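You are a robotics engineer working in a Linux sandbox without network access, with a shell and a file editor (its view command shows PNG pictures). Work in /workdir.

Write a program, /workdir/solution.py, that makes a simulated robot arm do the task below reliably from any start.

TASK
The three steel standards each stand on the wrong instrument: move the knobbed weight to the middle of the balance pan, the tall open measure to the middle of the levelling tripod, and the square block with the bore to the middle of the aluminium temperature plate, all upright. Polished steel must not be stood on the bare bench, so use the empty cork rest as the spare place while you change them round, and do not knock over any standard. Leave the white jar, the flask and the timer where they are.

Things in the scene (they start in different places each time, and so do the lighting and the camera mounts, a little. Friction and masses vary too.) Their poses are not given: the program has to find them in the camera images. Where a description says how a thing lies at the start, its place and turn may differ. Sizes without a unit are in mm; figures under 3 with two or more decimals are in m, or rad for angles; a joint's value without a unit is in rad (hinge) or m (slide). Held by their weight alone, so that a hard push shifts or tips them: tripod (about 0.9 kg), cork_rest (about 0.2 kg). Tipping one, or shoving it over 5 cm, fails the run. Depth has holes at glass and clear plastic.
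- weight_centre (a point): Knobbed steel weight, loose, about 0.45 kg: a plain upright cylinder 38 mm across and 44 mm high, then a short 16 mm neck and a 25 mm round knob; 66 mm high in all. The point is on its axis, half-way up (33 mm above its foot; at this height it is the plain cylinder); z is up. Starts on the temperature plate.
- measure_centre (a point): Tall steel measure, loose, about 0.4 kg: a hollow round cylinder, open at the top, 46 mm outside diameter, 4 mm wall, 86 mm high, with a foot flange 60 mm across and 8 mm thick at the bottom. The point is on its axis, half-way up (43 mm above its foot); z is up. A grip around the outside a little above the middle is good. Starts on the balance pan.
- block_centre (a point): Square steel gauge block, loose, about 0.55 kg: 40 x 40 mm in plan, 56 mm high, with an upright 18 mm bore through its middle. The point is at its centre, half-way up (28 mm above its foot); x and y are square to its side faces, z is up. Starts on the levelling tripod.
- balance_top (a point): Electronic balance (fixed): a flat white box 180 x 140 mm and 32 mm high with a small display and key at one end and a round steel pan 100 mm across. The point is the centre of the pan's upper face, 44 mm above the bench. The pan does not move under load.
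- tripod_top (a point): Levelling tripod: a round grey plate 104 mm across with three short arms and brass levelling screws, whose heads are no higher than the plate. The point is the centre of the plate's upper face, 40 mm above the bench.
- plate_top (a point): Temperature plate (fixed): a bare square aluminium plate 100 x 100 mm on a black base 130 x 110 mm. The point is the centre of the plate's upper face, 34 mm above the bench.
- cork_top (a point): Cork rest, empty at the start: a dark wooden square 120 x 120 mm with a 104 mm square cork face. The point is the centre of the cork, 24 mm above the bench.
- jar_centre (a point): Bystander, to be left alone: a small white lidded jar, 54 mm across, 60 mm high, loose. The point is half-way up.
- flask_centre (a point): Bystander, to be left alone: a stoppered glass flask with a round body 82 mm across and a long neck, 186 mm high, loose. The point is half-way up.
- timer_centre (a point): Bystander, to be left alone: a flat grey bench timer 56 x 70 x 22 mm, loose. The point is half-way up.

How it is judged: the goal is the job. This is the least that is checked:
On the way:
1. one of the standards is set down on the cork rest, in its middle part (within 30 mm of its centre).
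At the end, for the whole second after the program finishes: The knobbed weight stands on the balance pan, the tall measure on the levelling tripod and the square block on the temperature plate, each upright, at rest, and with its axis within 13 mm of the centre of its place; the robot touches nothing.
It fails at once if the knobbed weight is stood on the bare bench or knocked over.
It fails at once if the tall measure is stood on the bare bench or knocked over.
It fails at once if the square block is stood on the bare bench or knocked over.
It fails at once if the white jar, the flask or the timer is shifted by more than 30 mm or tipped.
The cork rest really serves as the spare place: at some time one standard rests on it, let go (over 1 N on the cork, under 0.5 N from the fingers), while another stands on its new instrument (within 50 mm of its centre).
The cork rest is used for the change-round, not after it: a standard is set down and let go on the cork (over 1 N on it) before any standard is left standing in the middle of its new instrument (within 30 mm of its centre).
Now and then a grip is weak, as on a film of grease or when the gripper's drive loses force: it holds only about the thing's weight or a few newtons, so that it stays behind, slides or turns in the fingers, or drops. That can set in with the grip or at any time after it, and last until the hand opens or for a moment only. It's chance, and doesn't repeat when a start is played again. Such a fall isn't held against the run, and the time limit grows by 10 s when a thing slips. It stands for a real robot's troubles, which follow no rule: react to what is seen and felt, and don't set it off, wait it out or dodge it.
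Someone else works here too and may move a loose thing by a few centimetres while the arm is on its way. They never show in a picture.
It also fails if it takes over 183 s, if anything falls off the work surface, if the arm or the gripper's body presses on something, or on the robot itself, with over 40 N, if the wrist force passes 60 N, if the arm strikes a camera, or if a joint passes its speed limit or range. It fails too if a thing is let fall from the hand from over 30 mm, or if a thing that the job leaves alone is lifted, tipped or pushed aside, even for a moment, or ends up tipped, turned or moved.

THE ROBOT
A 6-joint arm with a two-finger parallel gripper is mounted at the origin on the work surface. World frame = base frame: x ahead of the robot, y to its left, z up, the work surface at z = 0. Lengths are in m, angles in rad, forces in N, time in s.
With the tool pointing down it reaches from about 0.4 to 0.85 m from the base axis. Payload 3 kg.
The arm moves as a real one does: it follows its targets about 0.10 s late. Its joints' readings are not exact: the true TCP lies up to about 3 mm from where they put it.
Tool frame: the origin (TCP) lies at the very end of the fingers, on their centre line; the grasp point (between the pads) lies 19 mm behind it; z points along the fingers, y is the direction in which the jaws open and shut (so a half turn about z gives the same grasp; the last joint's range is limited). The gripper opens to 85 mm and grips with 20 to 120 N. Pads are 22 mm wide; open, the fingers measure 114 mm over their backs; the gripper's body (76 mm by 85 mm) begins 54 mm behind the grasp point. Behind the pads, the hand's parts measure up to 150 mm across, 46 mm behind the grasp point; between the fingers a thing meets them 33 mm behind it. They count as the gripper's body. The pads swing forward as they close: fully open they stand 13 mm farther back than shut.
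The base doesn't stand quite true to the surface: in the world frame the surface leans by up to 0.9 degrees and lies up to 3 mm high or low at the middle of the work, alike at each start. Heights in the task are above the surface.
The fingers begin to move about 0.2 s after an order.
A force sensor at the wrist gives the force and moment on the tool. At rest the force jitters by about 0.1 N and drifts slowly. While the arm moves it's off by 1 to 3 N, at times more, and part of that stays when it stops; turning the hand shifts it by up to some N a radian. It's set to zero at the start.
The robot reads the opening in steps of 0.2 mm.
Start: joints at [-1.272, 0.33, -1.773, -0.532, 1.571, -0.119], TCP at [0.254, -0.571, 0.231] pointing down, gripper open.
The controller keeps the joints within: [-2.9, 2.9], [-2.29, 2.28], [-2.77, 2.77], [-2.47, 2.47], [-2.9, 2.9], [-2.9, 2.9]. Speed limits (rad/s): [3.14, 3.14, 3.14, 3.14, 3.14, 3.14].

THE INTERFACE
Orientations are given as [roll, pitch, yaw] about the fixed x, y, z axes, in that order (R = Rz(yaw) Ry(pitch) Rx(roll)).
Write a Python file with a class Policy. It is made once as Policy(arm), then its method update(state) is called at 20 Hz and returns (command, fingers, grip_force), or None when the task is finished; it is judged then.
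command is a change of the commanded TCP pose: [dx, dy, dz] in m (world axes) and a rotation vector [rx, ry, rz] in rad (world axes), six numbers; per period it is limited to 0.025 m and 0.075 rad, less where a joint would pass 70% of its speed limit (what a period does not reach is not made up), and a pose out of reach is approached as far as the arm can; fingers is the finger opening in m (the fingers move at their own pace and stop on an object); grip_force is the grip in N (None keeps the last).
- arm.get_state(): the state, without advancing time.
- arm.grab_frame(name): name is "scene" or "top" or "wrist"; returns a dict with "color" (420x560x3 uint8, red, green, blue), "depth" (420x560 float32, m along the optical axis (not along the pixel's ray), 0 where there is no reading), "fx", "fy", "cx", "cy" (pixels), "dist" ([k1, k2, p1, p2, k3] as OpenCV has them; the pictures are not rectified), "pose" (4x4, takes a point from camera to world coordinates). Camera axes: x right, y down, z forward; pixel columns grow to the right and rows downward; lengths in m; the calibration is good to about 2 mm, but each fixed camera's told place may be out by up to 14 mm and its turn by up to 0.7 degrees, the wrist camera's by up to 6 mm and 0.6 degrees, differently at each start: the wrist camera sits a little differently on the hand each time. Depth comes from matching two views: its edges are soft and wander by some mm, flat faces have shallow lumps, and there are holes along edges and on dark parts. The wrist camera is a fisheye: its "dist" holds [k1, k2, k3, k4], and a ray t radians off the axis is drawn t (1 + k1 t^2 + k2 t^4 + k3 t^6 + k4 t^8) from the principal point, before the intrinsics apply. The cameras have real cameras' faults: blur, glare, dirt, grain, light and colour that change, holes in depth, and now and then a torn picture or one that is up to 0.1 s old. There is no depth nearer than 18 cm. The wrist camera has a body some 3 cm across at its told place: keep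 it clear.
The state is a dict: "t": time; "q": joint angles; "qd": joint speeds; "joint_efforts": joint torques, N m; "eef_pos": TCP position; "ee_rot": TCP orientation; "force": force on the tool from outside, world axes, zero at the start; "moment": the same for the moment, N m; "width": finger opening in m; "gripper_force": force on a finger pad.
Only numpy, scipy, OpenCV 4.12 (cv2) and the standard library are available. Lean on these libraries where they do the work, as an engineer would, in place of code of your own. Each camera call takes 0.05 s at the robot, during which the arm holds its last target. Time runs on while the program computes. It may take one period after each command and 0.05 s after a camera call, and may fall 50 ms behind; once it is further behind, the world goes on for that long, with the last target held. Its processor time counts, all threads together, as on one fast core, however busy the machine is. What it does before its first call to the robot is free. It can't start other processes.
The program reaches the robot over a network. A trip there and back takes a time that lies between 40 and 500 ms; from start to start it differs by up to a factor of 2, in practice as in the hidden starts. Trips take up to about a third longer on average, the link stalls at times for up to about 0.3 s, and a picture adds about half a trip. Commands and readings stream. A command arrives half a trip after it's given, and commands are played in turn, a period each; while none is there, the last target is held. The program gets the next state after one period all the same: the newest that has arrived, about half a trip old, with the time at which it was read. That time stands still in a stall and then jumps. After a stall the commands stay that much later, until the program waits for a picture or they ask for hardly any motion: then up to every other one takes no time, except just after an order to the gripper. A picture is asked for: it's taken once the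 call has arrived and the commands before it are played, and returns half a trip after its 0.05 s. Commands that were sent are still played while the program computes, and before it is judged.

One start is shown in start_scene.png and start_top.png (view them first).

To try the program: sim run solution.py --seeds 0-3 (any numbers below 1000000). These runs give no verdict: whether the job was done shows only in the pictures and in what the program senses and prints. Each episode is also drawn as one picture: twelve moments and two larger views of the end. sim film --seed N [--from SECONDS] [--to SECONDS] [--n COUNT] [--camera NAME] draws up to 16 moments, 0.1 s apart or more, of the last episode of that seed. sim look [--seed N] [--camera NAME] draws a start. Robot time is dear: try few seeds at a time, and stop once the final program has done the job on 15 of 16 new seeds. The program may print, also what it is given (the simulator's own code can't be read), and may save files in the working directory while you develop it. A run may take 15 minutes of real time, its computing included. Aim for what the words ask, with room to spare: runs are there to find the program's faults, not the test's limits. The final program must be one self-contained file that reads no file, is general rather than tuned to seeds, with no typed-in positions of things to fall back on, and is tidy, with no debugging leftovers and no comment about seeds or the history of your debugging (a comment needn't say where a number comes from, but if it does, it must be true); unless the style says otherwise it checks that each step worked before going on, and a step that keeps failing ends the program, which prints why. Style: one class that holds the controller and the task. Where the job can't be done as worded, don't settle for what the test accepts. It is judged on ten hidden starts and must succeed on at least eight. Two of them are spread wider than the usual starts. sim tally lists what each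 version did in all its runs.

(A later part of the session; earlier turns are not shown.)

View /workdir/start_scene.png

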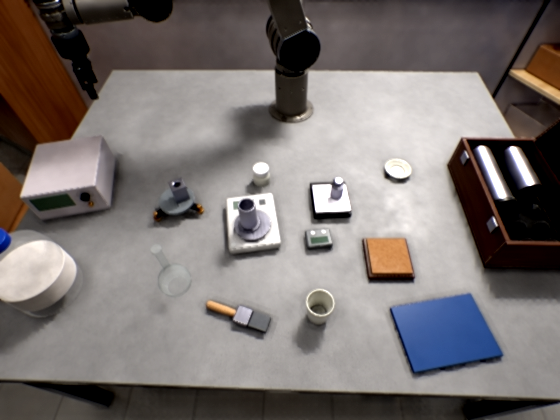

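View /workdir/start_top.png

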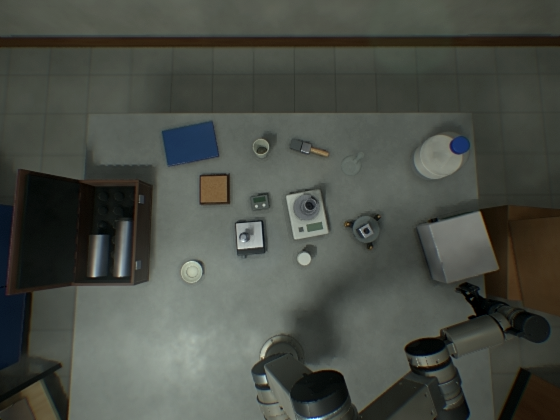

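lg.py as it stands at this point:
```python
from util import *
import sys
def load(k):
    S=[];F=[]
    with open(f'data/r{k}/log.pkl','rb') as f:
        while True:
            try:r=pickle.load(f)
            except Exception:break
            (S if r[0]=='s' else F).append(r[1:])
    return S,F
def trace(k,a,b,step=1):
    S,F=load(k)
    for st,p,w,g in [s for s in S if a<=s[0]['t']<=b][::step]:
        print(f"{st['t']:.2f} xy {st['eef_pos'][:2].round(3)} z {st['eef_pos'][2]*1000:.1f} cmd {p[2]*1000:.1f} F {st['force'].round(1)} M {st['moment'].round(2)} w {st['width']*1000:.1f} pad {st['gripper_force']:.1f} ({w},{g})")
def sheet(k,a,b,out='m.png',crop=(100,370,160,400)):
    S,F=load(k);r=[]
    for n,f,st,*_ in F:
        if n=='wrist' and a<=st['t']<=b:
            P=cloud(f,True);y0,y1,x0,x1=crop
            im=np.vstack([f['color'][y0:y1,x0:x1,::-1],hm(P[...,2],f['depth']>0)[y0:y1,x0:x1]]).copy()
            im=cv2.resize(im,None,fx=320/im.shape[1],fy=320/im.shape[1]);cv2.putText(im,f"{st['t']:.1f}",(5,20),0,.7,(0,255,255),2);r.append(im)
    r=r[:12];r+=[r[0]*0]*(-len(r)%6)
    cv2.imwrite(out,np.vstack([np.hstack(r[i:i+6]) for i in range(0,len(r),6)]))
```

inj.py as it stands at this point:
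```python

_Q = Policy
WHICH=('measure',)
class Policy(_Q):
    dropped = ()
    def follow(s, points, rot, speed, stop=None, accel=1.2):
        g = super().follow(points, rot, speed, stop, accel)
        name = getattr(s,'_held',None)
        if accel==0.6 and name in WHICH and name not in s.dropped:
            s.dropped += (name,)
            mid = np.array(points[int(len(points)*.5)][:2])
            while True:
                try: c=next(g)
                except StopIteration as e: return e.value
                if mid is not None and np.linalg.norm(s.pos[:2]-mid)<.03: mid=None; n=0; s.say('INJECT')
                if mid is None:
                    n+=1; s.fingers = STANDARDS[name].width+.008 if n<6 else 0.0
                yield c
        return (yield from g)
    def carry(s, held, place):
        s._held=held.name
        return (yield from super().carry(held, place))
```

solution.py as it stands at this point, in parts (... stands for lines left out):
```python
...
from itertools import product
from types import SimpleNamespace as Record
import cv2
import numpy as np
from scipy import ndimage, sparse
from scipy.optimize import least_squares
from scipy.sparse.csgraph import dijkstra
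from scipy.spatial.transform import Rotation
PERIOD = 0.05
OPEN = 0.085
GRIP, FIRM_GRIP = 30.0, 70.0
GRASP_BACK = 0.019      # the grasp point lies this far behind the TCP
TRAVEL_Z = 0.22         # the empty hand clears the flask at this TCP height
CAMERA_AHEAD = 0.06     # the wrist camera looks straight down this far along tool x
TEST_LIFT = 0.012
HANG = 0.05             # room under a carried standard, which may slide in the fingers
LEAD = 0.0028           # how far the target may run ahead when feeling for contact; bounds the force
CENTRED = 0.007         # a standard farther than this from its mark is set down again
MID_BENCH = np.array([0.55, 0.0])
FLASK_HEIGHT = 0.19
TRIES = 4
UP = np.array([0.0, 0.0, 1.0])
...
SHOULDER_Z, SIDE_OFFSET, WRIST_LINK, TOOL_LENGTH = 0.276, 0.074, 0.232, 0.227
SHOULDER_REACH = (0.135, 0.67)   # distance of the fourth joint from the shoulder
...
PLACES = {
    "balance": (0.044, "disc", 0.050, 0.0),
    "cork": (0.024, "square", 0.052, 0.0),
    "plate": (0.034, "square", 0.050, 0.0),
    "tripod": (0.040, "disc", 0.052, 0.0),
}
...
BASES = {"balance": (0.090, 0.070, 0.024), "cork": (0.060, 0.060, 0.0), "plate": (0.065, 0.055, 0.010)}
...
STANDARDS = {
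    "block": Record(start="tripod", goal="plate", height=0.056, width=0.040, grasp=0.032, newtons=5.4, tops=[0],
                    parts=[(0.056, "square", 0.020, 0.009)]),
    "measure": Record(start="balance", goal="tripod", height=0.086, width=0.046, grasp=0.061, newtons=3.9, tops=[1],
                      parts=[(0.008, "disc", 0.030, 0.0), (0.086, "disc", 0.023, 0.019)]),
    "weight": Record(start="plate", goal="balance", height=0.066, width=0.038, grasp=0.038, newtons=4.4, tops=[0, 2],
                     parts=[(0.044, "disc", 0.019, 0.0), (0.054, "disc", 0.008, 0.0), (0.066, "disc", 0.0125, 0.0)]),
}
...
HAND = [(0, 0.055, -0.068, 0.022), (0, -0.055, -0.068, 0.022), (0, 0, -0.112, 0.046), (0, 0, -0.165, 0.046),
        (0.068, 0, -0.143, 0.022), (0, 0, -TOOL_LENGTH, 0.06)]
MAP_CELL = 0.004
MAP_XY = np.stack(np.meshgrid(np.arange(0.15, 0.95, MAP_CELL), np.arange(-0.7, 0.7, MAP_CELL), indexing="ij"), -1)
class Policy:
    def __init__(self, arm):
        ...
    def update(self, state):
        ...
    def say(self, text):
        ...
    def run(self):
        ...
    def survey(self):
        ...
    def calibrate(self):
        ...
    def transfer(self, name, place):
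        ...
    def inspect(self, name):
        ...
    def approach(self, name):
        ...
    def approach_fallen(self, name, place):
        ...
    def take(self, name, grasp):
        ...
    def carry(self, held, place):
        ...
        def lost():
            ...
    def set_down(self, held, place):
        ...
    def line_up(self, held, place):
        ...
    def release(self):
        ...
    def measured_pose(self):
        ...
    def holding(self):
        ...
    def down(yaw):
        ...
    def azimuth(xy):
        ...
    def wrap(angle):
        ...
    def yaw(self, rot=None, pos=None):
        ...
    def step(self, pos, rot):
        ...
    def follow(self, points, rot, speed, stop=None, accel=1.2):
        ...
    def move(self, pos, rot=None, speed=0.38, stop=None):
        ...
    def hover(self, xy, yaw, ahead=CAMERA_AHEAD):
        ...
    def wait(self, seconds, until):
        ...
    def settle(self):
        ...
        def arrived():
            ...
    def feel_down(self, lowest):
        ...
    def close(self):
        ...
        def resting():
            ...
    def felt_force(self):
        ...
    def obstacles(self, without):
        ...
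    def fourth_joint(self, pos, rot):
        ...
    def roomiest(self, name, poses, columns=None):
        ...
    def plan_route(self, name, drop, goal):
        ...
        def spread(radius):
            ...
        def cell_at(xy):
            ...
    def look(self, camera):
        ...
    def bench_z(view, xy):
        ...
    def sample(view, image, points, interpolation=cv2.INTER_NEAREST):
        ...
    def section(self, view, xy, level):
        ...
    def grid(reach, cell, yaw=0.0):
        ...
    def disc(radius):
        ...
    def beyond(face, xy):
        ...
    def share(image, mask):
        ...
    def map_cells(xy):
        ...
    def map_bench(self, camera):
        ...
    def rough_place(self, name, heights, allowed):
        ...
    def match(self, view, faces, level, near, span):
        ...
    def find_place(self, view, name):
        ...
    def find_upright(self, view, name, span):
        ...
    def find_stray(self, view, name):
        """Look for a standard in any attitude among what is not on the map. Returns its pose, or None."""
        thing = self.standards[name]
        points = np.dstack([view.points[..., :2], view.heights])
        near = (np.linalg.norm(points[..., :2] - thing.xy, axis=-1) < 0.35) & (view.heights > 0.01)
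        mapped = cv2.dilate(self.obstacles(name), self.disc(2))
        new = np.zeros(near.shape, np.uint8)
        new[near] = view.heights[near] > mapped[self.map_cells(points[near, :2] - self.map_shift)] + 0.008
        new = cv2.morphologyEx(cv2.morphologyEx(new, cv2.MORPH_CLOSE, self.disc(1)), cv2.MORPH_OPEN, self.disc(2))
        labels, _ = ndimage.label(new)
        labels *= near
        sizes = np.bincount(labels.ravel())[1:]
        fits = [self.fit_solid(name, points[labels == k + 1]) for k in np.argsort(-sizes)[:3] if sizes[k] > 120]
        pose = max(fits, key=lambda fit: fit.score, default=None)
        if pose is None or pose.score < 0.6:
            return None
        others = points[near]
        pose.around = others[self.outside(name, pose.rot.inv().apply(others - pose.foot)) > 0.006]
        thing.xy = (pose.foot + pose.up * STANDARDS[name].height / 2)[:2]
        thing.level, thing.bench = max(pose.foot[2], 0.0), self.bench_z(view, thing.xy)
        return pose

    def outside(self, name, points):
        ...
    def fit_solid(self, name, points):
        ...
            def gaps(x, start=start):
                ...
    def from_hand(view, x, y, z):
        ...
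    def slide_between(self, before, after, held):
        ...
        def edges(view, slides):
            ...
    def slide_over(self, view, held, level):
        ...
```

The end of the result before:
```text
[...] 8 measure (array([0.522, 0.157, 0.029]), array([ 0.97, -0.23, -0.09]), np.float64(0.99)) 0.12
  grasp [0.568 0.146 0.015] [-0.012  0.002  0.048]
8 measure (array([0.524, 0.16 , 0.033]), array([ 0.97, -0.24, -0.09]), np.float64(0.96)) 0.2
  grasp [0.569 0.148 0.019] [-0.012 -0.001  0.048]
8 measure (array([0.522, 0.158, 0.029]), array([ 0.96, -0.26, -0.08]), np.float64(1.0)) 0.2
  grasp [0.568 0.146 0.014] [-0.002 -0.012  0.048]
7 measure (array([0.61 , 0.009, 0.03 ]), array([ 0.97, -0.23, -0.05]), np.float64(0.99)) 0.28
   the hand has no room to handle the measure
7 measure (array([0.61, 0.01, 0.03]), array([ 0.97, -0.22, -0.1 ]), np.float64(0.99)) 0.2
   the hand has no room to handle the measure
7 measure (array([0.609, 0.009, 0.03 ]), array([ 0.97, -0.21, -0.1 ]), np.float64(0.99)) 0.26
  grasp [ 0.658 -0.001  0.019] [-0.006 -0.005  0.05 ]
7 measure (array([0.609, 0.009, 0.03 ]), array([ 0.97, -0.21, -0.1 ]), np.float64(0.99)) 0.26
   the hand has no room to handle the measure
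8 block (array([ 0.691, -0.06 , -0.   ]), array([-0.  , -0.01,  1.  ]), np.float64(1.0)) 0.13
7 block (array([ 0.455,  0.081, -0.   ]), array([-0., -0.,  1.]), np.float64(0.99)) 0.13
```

```bash
cd /workdir; sed -i 's/pose.score < 0.6/pose.score < 0.75/' solution.py; sed -i "s/WHICH=('measure',)/WHICH=('measure','weight')/" inj.py; cat solution.py tail.py inj.py > dev.py; sim run dev.py --seeds 8-10
```

```text
seed 8: ran (144.19 s, 4.21 s of it while the program computed)
  peaks (forces smoothed over 0.04 s; joint_speed as a share of its limit): {'wrist_N': 48.88, 'joint_speed': 0.47}; upsets: ['cork_rest was moved 16 mm at 23.4 s']
  printed:
    LOG 10
    [ 33.2 s] the block stands on the cork, 1.4 mm from its centre
    [ 43.8 s] INJECT
    [ 44.9 s] the measure fell from the hand
    [ 49.5 s] the measure lies 93 degrees from upright
    [ 77.0 s] the measure stands on the tripod, 2.1 mm from its centre
    [ 87.2 s] INJECT
    [ 88.0 s] the weight fell from the hand
    [ 92.1 s] the weight lies 89 degrees from upright
    [120.2 s] the weight stands on the balance, 6.2 mm from its centre
    [138.7 s] the block stands on the plate, 1.7 mm from its centre
    [140.9 s] the weight stands on the balance, 6.6 mm from its centre
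    [142.6 s] the measure stands on the tripod, 2.5 mm from its centre
    [142.6 s] done
seed 9: ran (56.63 s, 2.77 s of it while the program computed)
  peaks (forces smoothed over 0.04 s; joint_speed as a share of its limit): {'wrist_N': 23.58, 'joint_speed': 0.45}; upsets: ['cork_rest was moved 22 mm at 28.9 s']
  printed:
    LOG 11
    [ 17.3 s] weak grip on the block: it slid 12 mm and 3.3 N is felt
    [ 36.9 s] the block stands on the cork, 0.5 mm from its centre
    [ 47.8 s] INJECT
    [ 48.6 s] the measure fell from the hand
    [ 53.1 s] the measure lies 92 degrees from upright
    [ 55.0 s] giving up: the hand has no room to handle the measure
seed 10: ran (92.82 s, 3.06 s of it while the program computed)
  peaks (forces smoothed over 0.04 s; joint_speed as a share of its limit): {'wrist_N': 20.59, 'joint_speed': 0.46}
  printed:
    LOG 12
    [ 31.7 s] the block stands on the cork, 3.1 mm from its centre
    [ 41.8 s] INJECT
    [ 42.7 s] the measure fell from the hand
    [ 47.3 s] the measure lies 92 degrees from upright
    [ 74.2 s] the measure stands on the tripod, 2.0 mm from its centre
    [ 84.3 s] INJECT
    [ 85.2 s] the weight fell from the hand
    [ 89.7 s] the weight lies 90 degrees from upright
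    [ 91.3 s] giving up: the hand has no room to handle the weight
seed 8 drawn, picture: /workdir/pics/film_17_8.png
seed 9 drawn, picture: /workdir/pics/film_17_9.png
seed 10 drawn, picture: /workdir/pics/film_17_10.png
3 run
```

```bash
cd /workdir; python3 -c "
from lg import *
r=[]
for k,ts in ((10,(49.5,92.1)),(11,(53.1,)),(12,(47.3,89.7))):
  S,F=load(k)
  for t in ts:
    f=min(F,key=lambda f:abs(f[2]['t']-t))[1];r.append(cv2.resize(f['color'][40:280,130:430,::-1],None,fx=2,fy=2))
  T=[(round(s[0]['t'],1),s[0]['force'].round(0).tolist()) for s in S if np.linalg.norm(s[0]['force'])>26];print(k,T[::3])
cv2.imwrite('m.png',np.vstack([np.hstack(r[:3]),np.hstack(r[3:]+[r[0]*0])]))"; sim film --seed 8 --from 55 --to 76 --n 16 --camera scene
```

View /workdir/m.png

```text
10 [(102.7, [12.0, 21.0, 16.0]), (102.9, [18.0, 12.0, 26.0]), (115.3, [-6.0, -4.0, 26.0]), (115.5, [-6.0, -3.0, 26.0]), (115.5, [-6.0, -3.0, 26.0])]
11 [(34.3, [-8.0, 2.0, 25.0])]
12 []
picture: /workdir/pics/part_1_8.png
```

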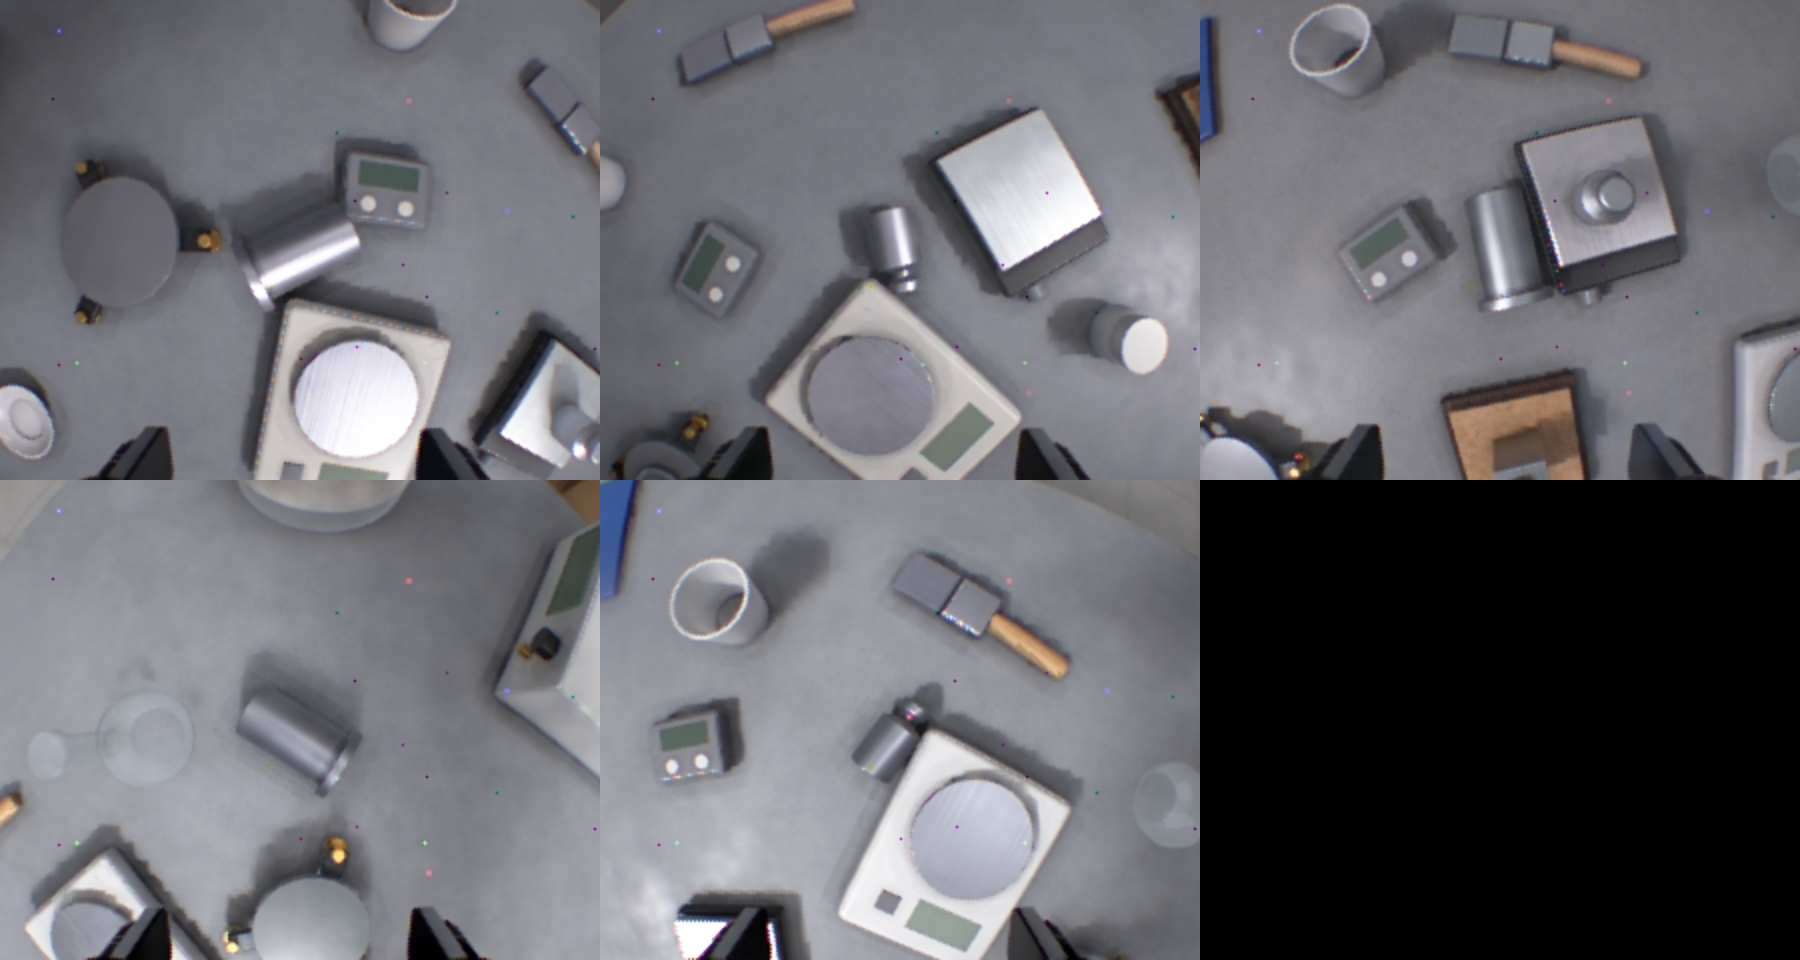

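```bash
cd /workdir; sim film --seed 10 --from 42.0 --to 43.5 --n 16 --camera scene; python3 -c "
from lg import *
trace(12,41.7,42.8,2);trace(10,101,104,2)"
```

View /workdir/pics/part_1_8.png

```text
picture: /workdir/pics/part_2_10.png
41.73 xy [ 0.614 -0.128] z 135.3 cmd 134.2 F [ 0.8  0.1 -5. ] M [ 0.07 -0.03  0.  ] w 45.7 pad 31.4 (0.0,30.0)
41.82 xy [ 0.607 -0.137] z 135.3 cmd 134.2 F [ 0.5  0.2 -4.6] M [ 0.06 -0.05  0.  ] w 45.7 pad 31.4 (0.054,30.0)
41.92 xy [ 0.595 -0.149] z 135.1 cmd 134.2 F [-0.4 -0.6 -4.5] M [ 0.04 -0.03  0.01] w 45.7 pad 31.4 (0.054,30.0)
42.02 xy [ 0.582 -0.164] z 135.0 cmd 134.2 F [ 0.5 -0.1 -4. ] M [ 0.04 -0.02  0.03] w 45.7 pad 31.4 (0.054,30.0)
42.13 xy [ 0.567 -0.181] z 134.9 cmd 134.2 F [-0.   0.5 -3.7] M [ 0.04 -0.02  0.01] w 45.7 pad 31.4 (0.0,30.0)
42.23 xy [ 0.554 -0.197] z 135.6 cmd 134.2 F [-0.1 -0.  -0.5] M [0.01 0.01 0.01] w 53.9 pad 0.0 (0.0,30.0)
42.33 xy [ 0.54  -0.213] z 135.7 cmd 134.2 F [-0.4 -0.2 -0.7] M [ 0.01  0.   -0.  ] w 53.9 pad 0.0 (0.0,30.0)
42.42 xy [ 0.528 -0.227] z 135.7 cmd 134.2 F [-0.3  0.4  0.3] M [ 0.01 -0.    0.02] w 50.4 pad 0.0 (0.0,30.0)
42.53 xy [ 0.515 -0.241] z 135.7 cmd 134.2 F [-0.6 -0.5  0.8] M [0.   0.02 0.01] w 34.5 pad 0.0 (0.0,30.0)
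42.63 xy [ 0.505 -0.253] z 135.5 cmd 134.2 F [-0.1 -0.5 -0.5] M [-0.01  0.02  0.01] w 19.4 pad 0.0 (0.0,30.0)
42.73 xy [ 0.497 -0.261] z 135.3 cmd 134.2 F [-0.4 -0.7 -0.1] M [-0.    0.01  0.03] w 5.7 pad 0.0 (0.085,30.0)
101.00 xy [ 0.553 -0.04 ] z 24.0 cmd 18.0 F [2.5 1.5 5.1] M [ 0.35 -0.44  0.09] w 60.0 pad 2.0 (0.06,70.0)
101.10 xy [ 0.554 -0.041] z 22.0 cmd 16.2 F [2.5 1.4 4.8] M [ 0.39 -0.35  0.1 ] w 60.0 pad 1.8 (0.06,70.0)
101.20 xy [ 0.555 -0.041] z 20.1 cmd 14.6 F [2.5 1.3 4.8] M [ 0.36 -0.38  0.1 ] w 60.0 pad 1.9 (0.06,70.0)
101.30 xy [ 0.556 -0.041] z 18.3 cmd 13.1 F [2.7 1.6 5.5] M [ 0.39 -0.43  0.1 ] w 60.0 pad 2.0 (0.06,70.0)
101.40 xy [ 0.557 -0.042] z 16.5 cmd 11.7 F [2.7 1.6 5.4] M [ 0.38 -0.43  0.1 ] w 60.0 pad 2.1 (0.06,70.0)
101.50 xy [ 0.557 -0.042] z 14.9 cmd 10.5 F [2.6 1.7 5.9] M [ 0.39 -0.43  0.11] w 60.0 pad 2.1 (0.06,70.0)
101.60 xy [ 0.558 -0.042] z 13.4 cmd 9.4 F [2.8 1.3 5.4] M [ 0.38 -0.42  0.1 ] w 60.0 pad 2.1 (0.06,70.0)
101.69 xy [ 0.559 -0.043] z 12.2 cmd 8.6 F [2.6 1.7 5.6] M [ 0.39 -0.43  0.1 ] w 60.0 pad 2.1 (0.06,70.0)
101.79 xy [ 0.559 -0.043] z 11.0 cmd 7.9 F [2.5 1.3 5.6] M [ 0.4  -0.41  0.1 ] w 60.0 pad 2.1 (0.06,70.0)
101.89 xy [ 0.56  -0.043] z 10.0 cmd 7.4 F [2.6 0.7 5. ] M [ 0.26 -0.36  0.05] w 60.0 pad 1.9 (0.06,70.0)
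101.98 xy [ 0.56  -0.043] z 9.2 cmd 7.2 F [2.4 1.  4.8] M [ 0.33 -0.37  0.07] w 60.0 pad 1.9 (0.06,70.0)
102.10 xy [ 0.56  -0.043] z 8.5 cmd 7.2 F [2.7 1.2 4.9] M [ 0.34 -0.37  0.08] w 60.0 pad 2.0 (0.06,70.0)
102.20 xy [ 0.56  -0.043] z 8.1 cmd 7.2 F [2.6 1.2 5. ] M [ 0.36 -0.37  0.09] w 60.0 pad 2.0 (0.06,70.0)
102.30 xy [ 0.56  -0.043] z 8.0 cmd 7.2 F [2.6 1.3 5.1] M [ 0.36 -0.37  0.08] w 60.0 pad 2.0 (0.06,70.0)
102.38 xy [ 0.56  -0.043] z 7.9 cmd 7.2 F [2.5 1.3 5.3] M [ 0.36 -0.38  0.09] w 60.0 pad 2.0 (0.0,70.0)
102.50 xy [ 0.56  -0.043] z 7.9 cmd 7.2 F [2.4 1.2 5.4] M [ 0.35 -0.36  0.09] w 60.0 pad 2.0 (0.0,70.0)
102.60 xy [ 0.56  -0.043] z 7.9 cmd 7.2 F [2.3 1.3 5.4] M [ 0.35 -0.35  0.08] w 60.0 pad 2.0 (0.0,70.0)
102.67 xy [ 0.56  -0.043] z 7.9 cmd 7.2 F [2.5 1.2 5.6] M [ 0.35 -0.37  0.09] w 60.0 pad 2.0 (0.0,70.0)
102.79 xy [ 0.562 -0.04 ] z 8.8 cmd 7.2 F [22.2 34.4 21.5] M [ 5.47 -4.49  2.38] w 45.9 pad 20.5 (0.0,70.0)
102.89 xy [ 0.563 -0.042] z 10.3 cmd 7.2 F [18.4 11.8 26.2] M [ 1.51 -4.3   0.77] w 36.5 pad 71.9 (0.0,70.0)
102.97 xy [ 0.563 -0.042] z 10.3 cmd 7.2 F [18.3  8.5 26.2] M [ 1.33 -4.26  0.65] w 36.5 pad 71.3 (0.0,70.0)
103.10 xy [ 0.562 -0.044] z 10.1 cmd 7.2 F [ 1.6 -8.4  5.1] M [-1.11 -0.33 -0.54] w 35.7 pad 84.6 (0.0,70.0)
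103.18 xy [ 0.562 -0.044] z 10.1 cmd 7.2 F [ 3.  -9.   0.8] M [-1.16 -0.09 -0.6 ] w 36.1 pad 70.7 (0.0,70.0)
103.30 xy [ 0.562 -0.044] z 10.1 cmd 7.2 F [ 2.5 -8.5 -0.9] M [-1.06  0.08 -0.56] w 36.3 pad 57.2 (0.0,70.0)
103.38 xy [ 0.562 -0.044] z 10.1 cmd 7.5 F [ 2.6 -8.5 -1.2] M [-1.03  0.09 -0.55] w 36.3 pad 57.1 (0.0,70.0)
103.74 xy [ 0.562 -0.044] z 10.1 cmd 9.8 F [ 2.6 -8.3 -1.1] M [-1.03  0.09 -0.57] w 36.3 pad 57.1 (0.0,70.0)
103.85 xy [ 0.562 -0.044] z 10.1 cmd 13.2 F [ 2.5 -8.3 -1.2] M [-1.04  0.08 -0.57] w 36.3 pad 57.1 (0.0,70.0)
103.95 xy [ 0.562 -0.044] z 10.1 cmd 16.6 F [ 2.6 -8.5 -1. ] M [-1.02  0.08 -0.56] w 36.3 pad 57.1 (0.0,70.0)
```

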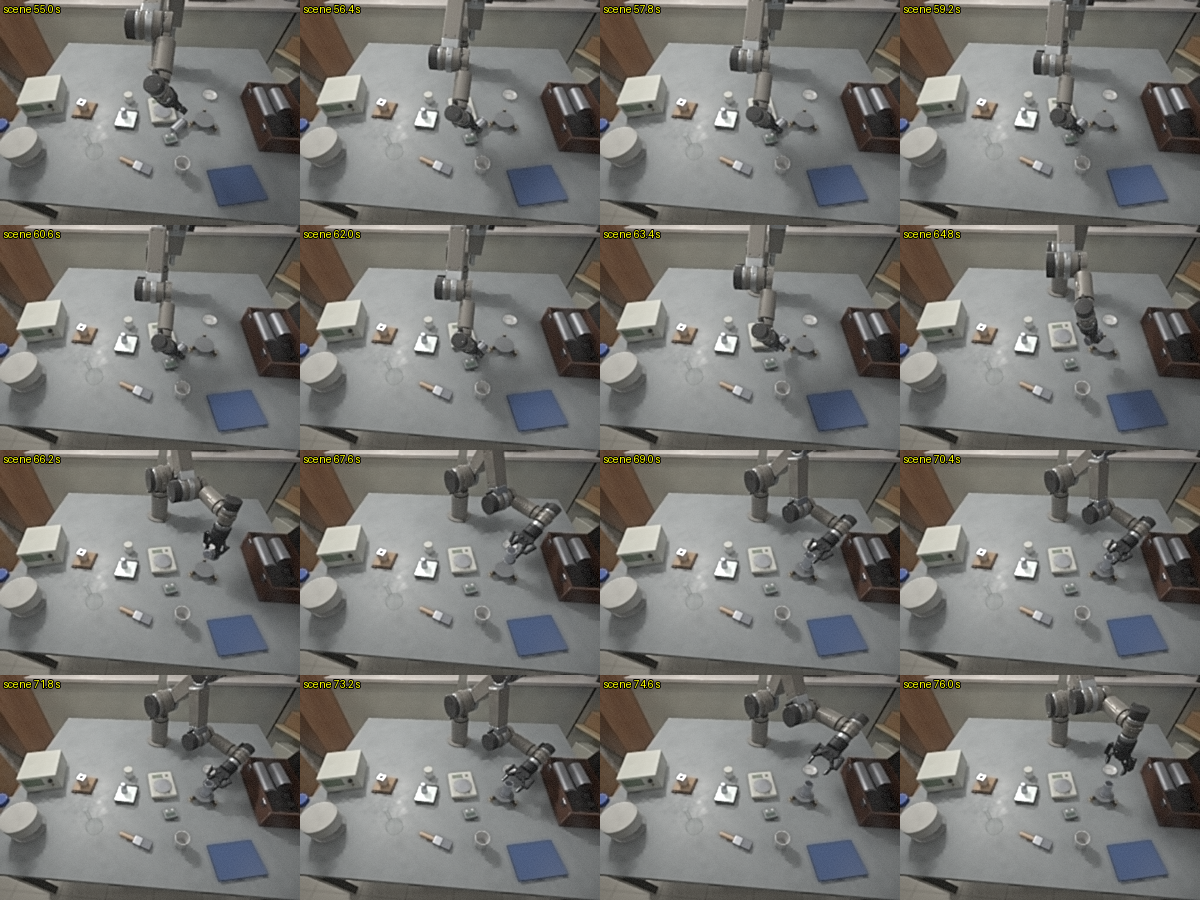

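View /workdir/pics/part_2_10.png

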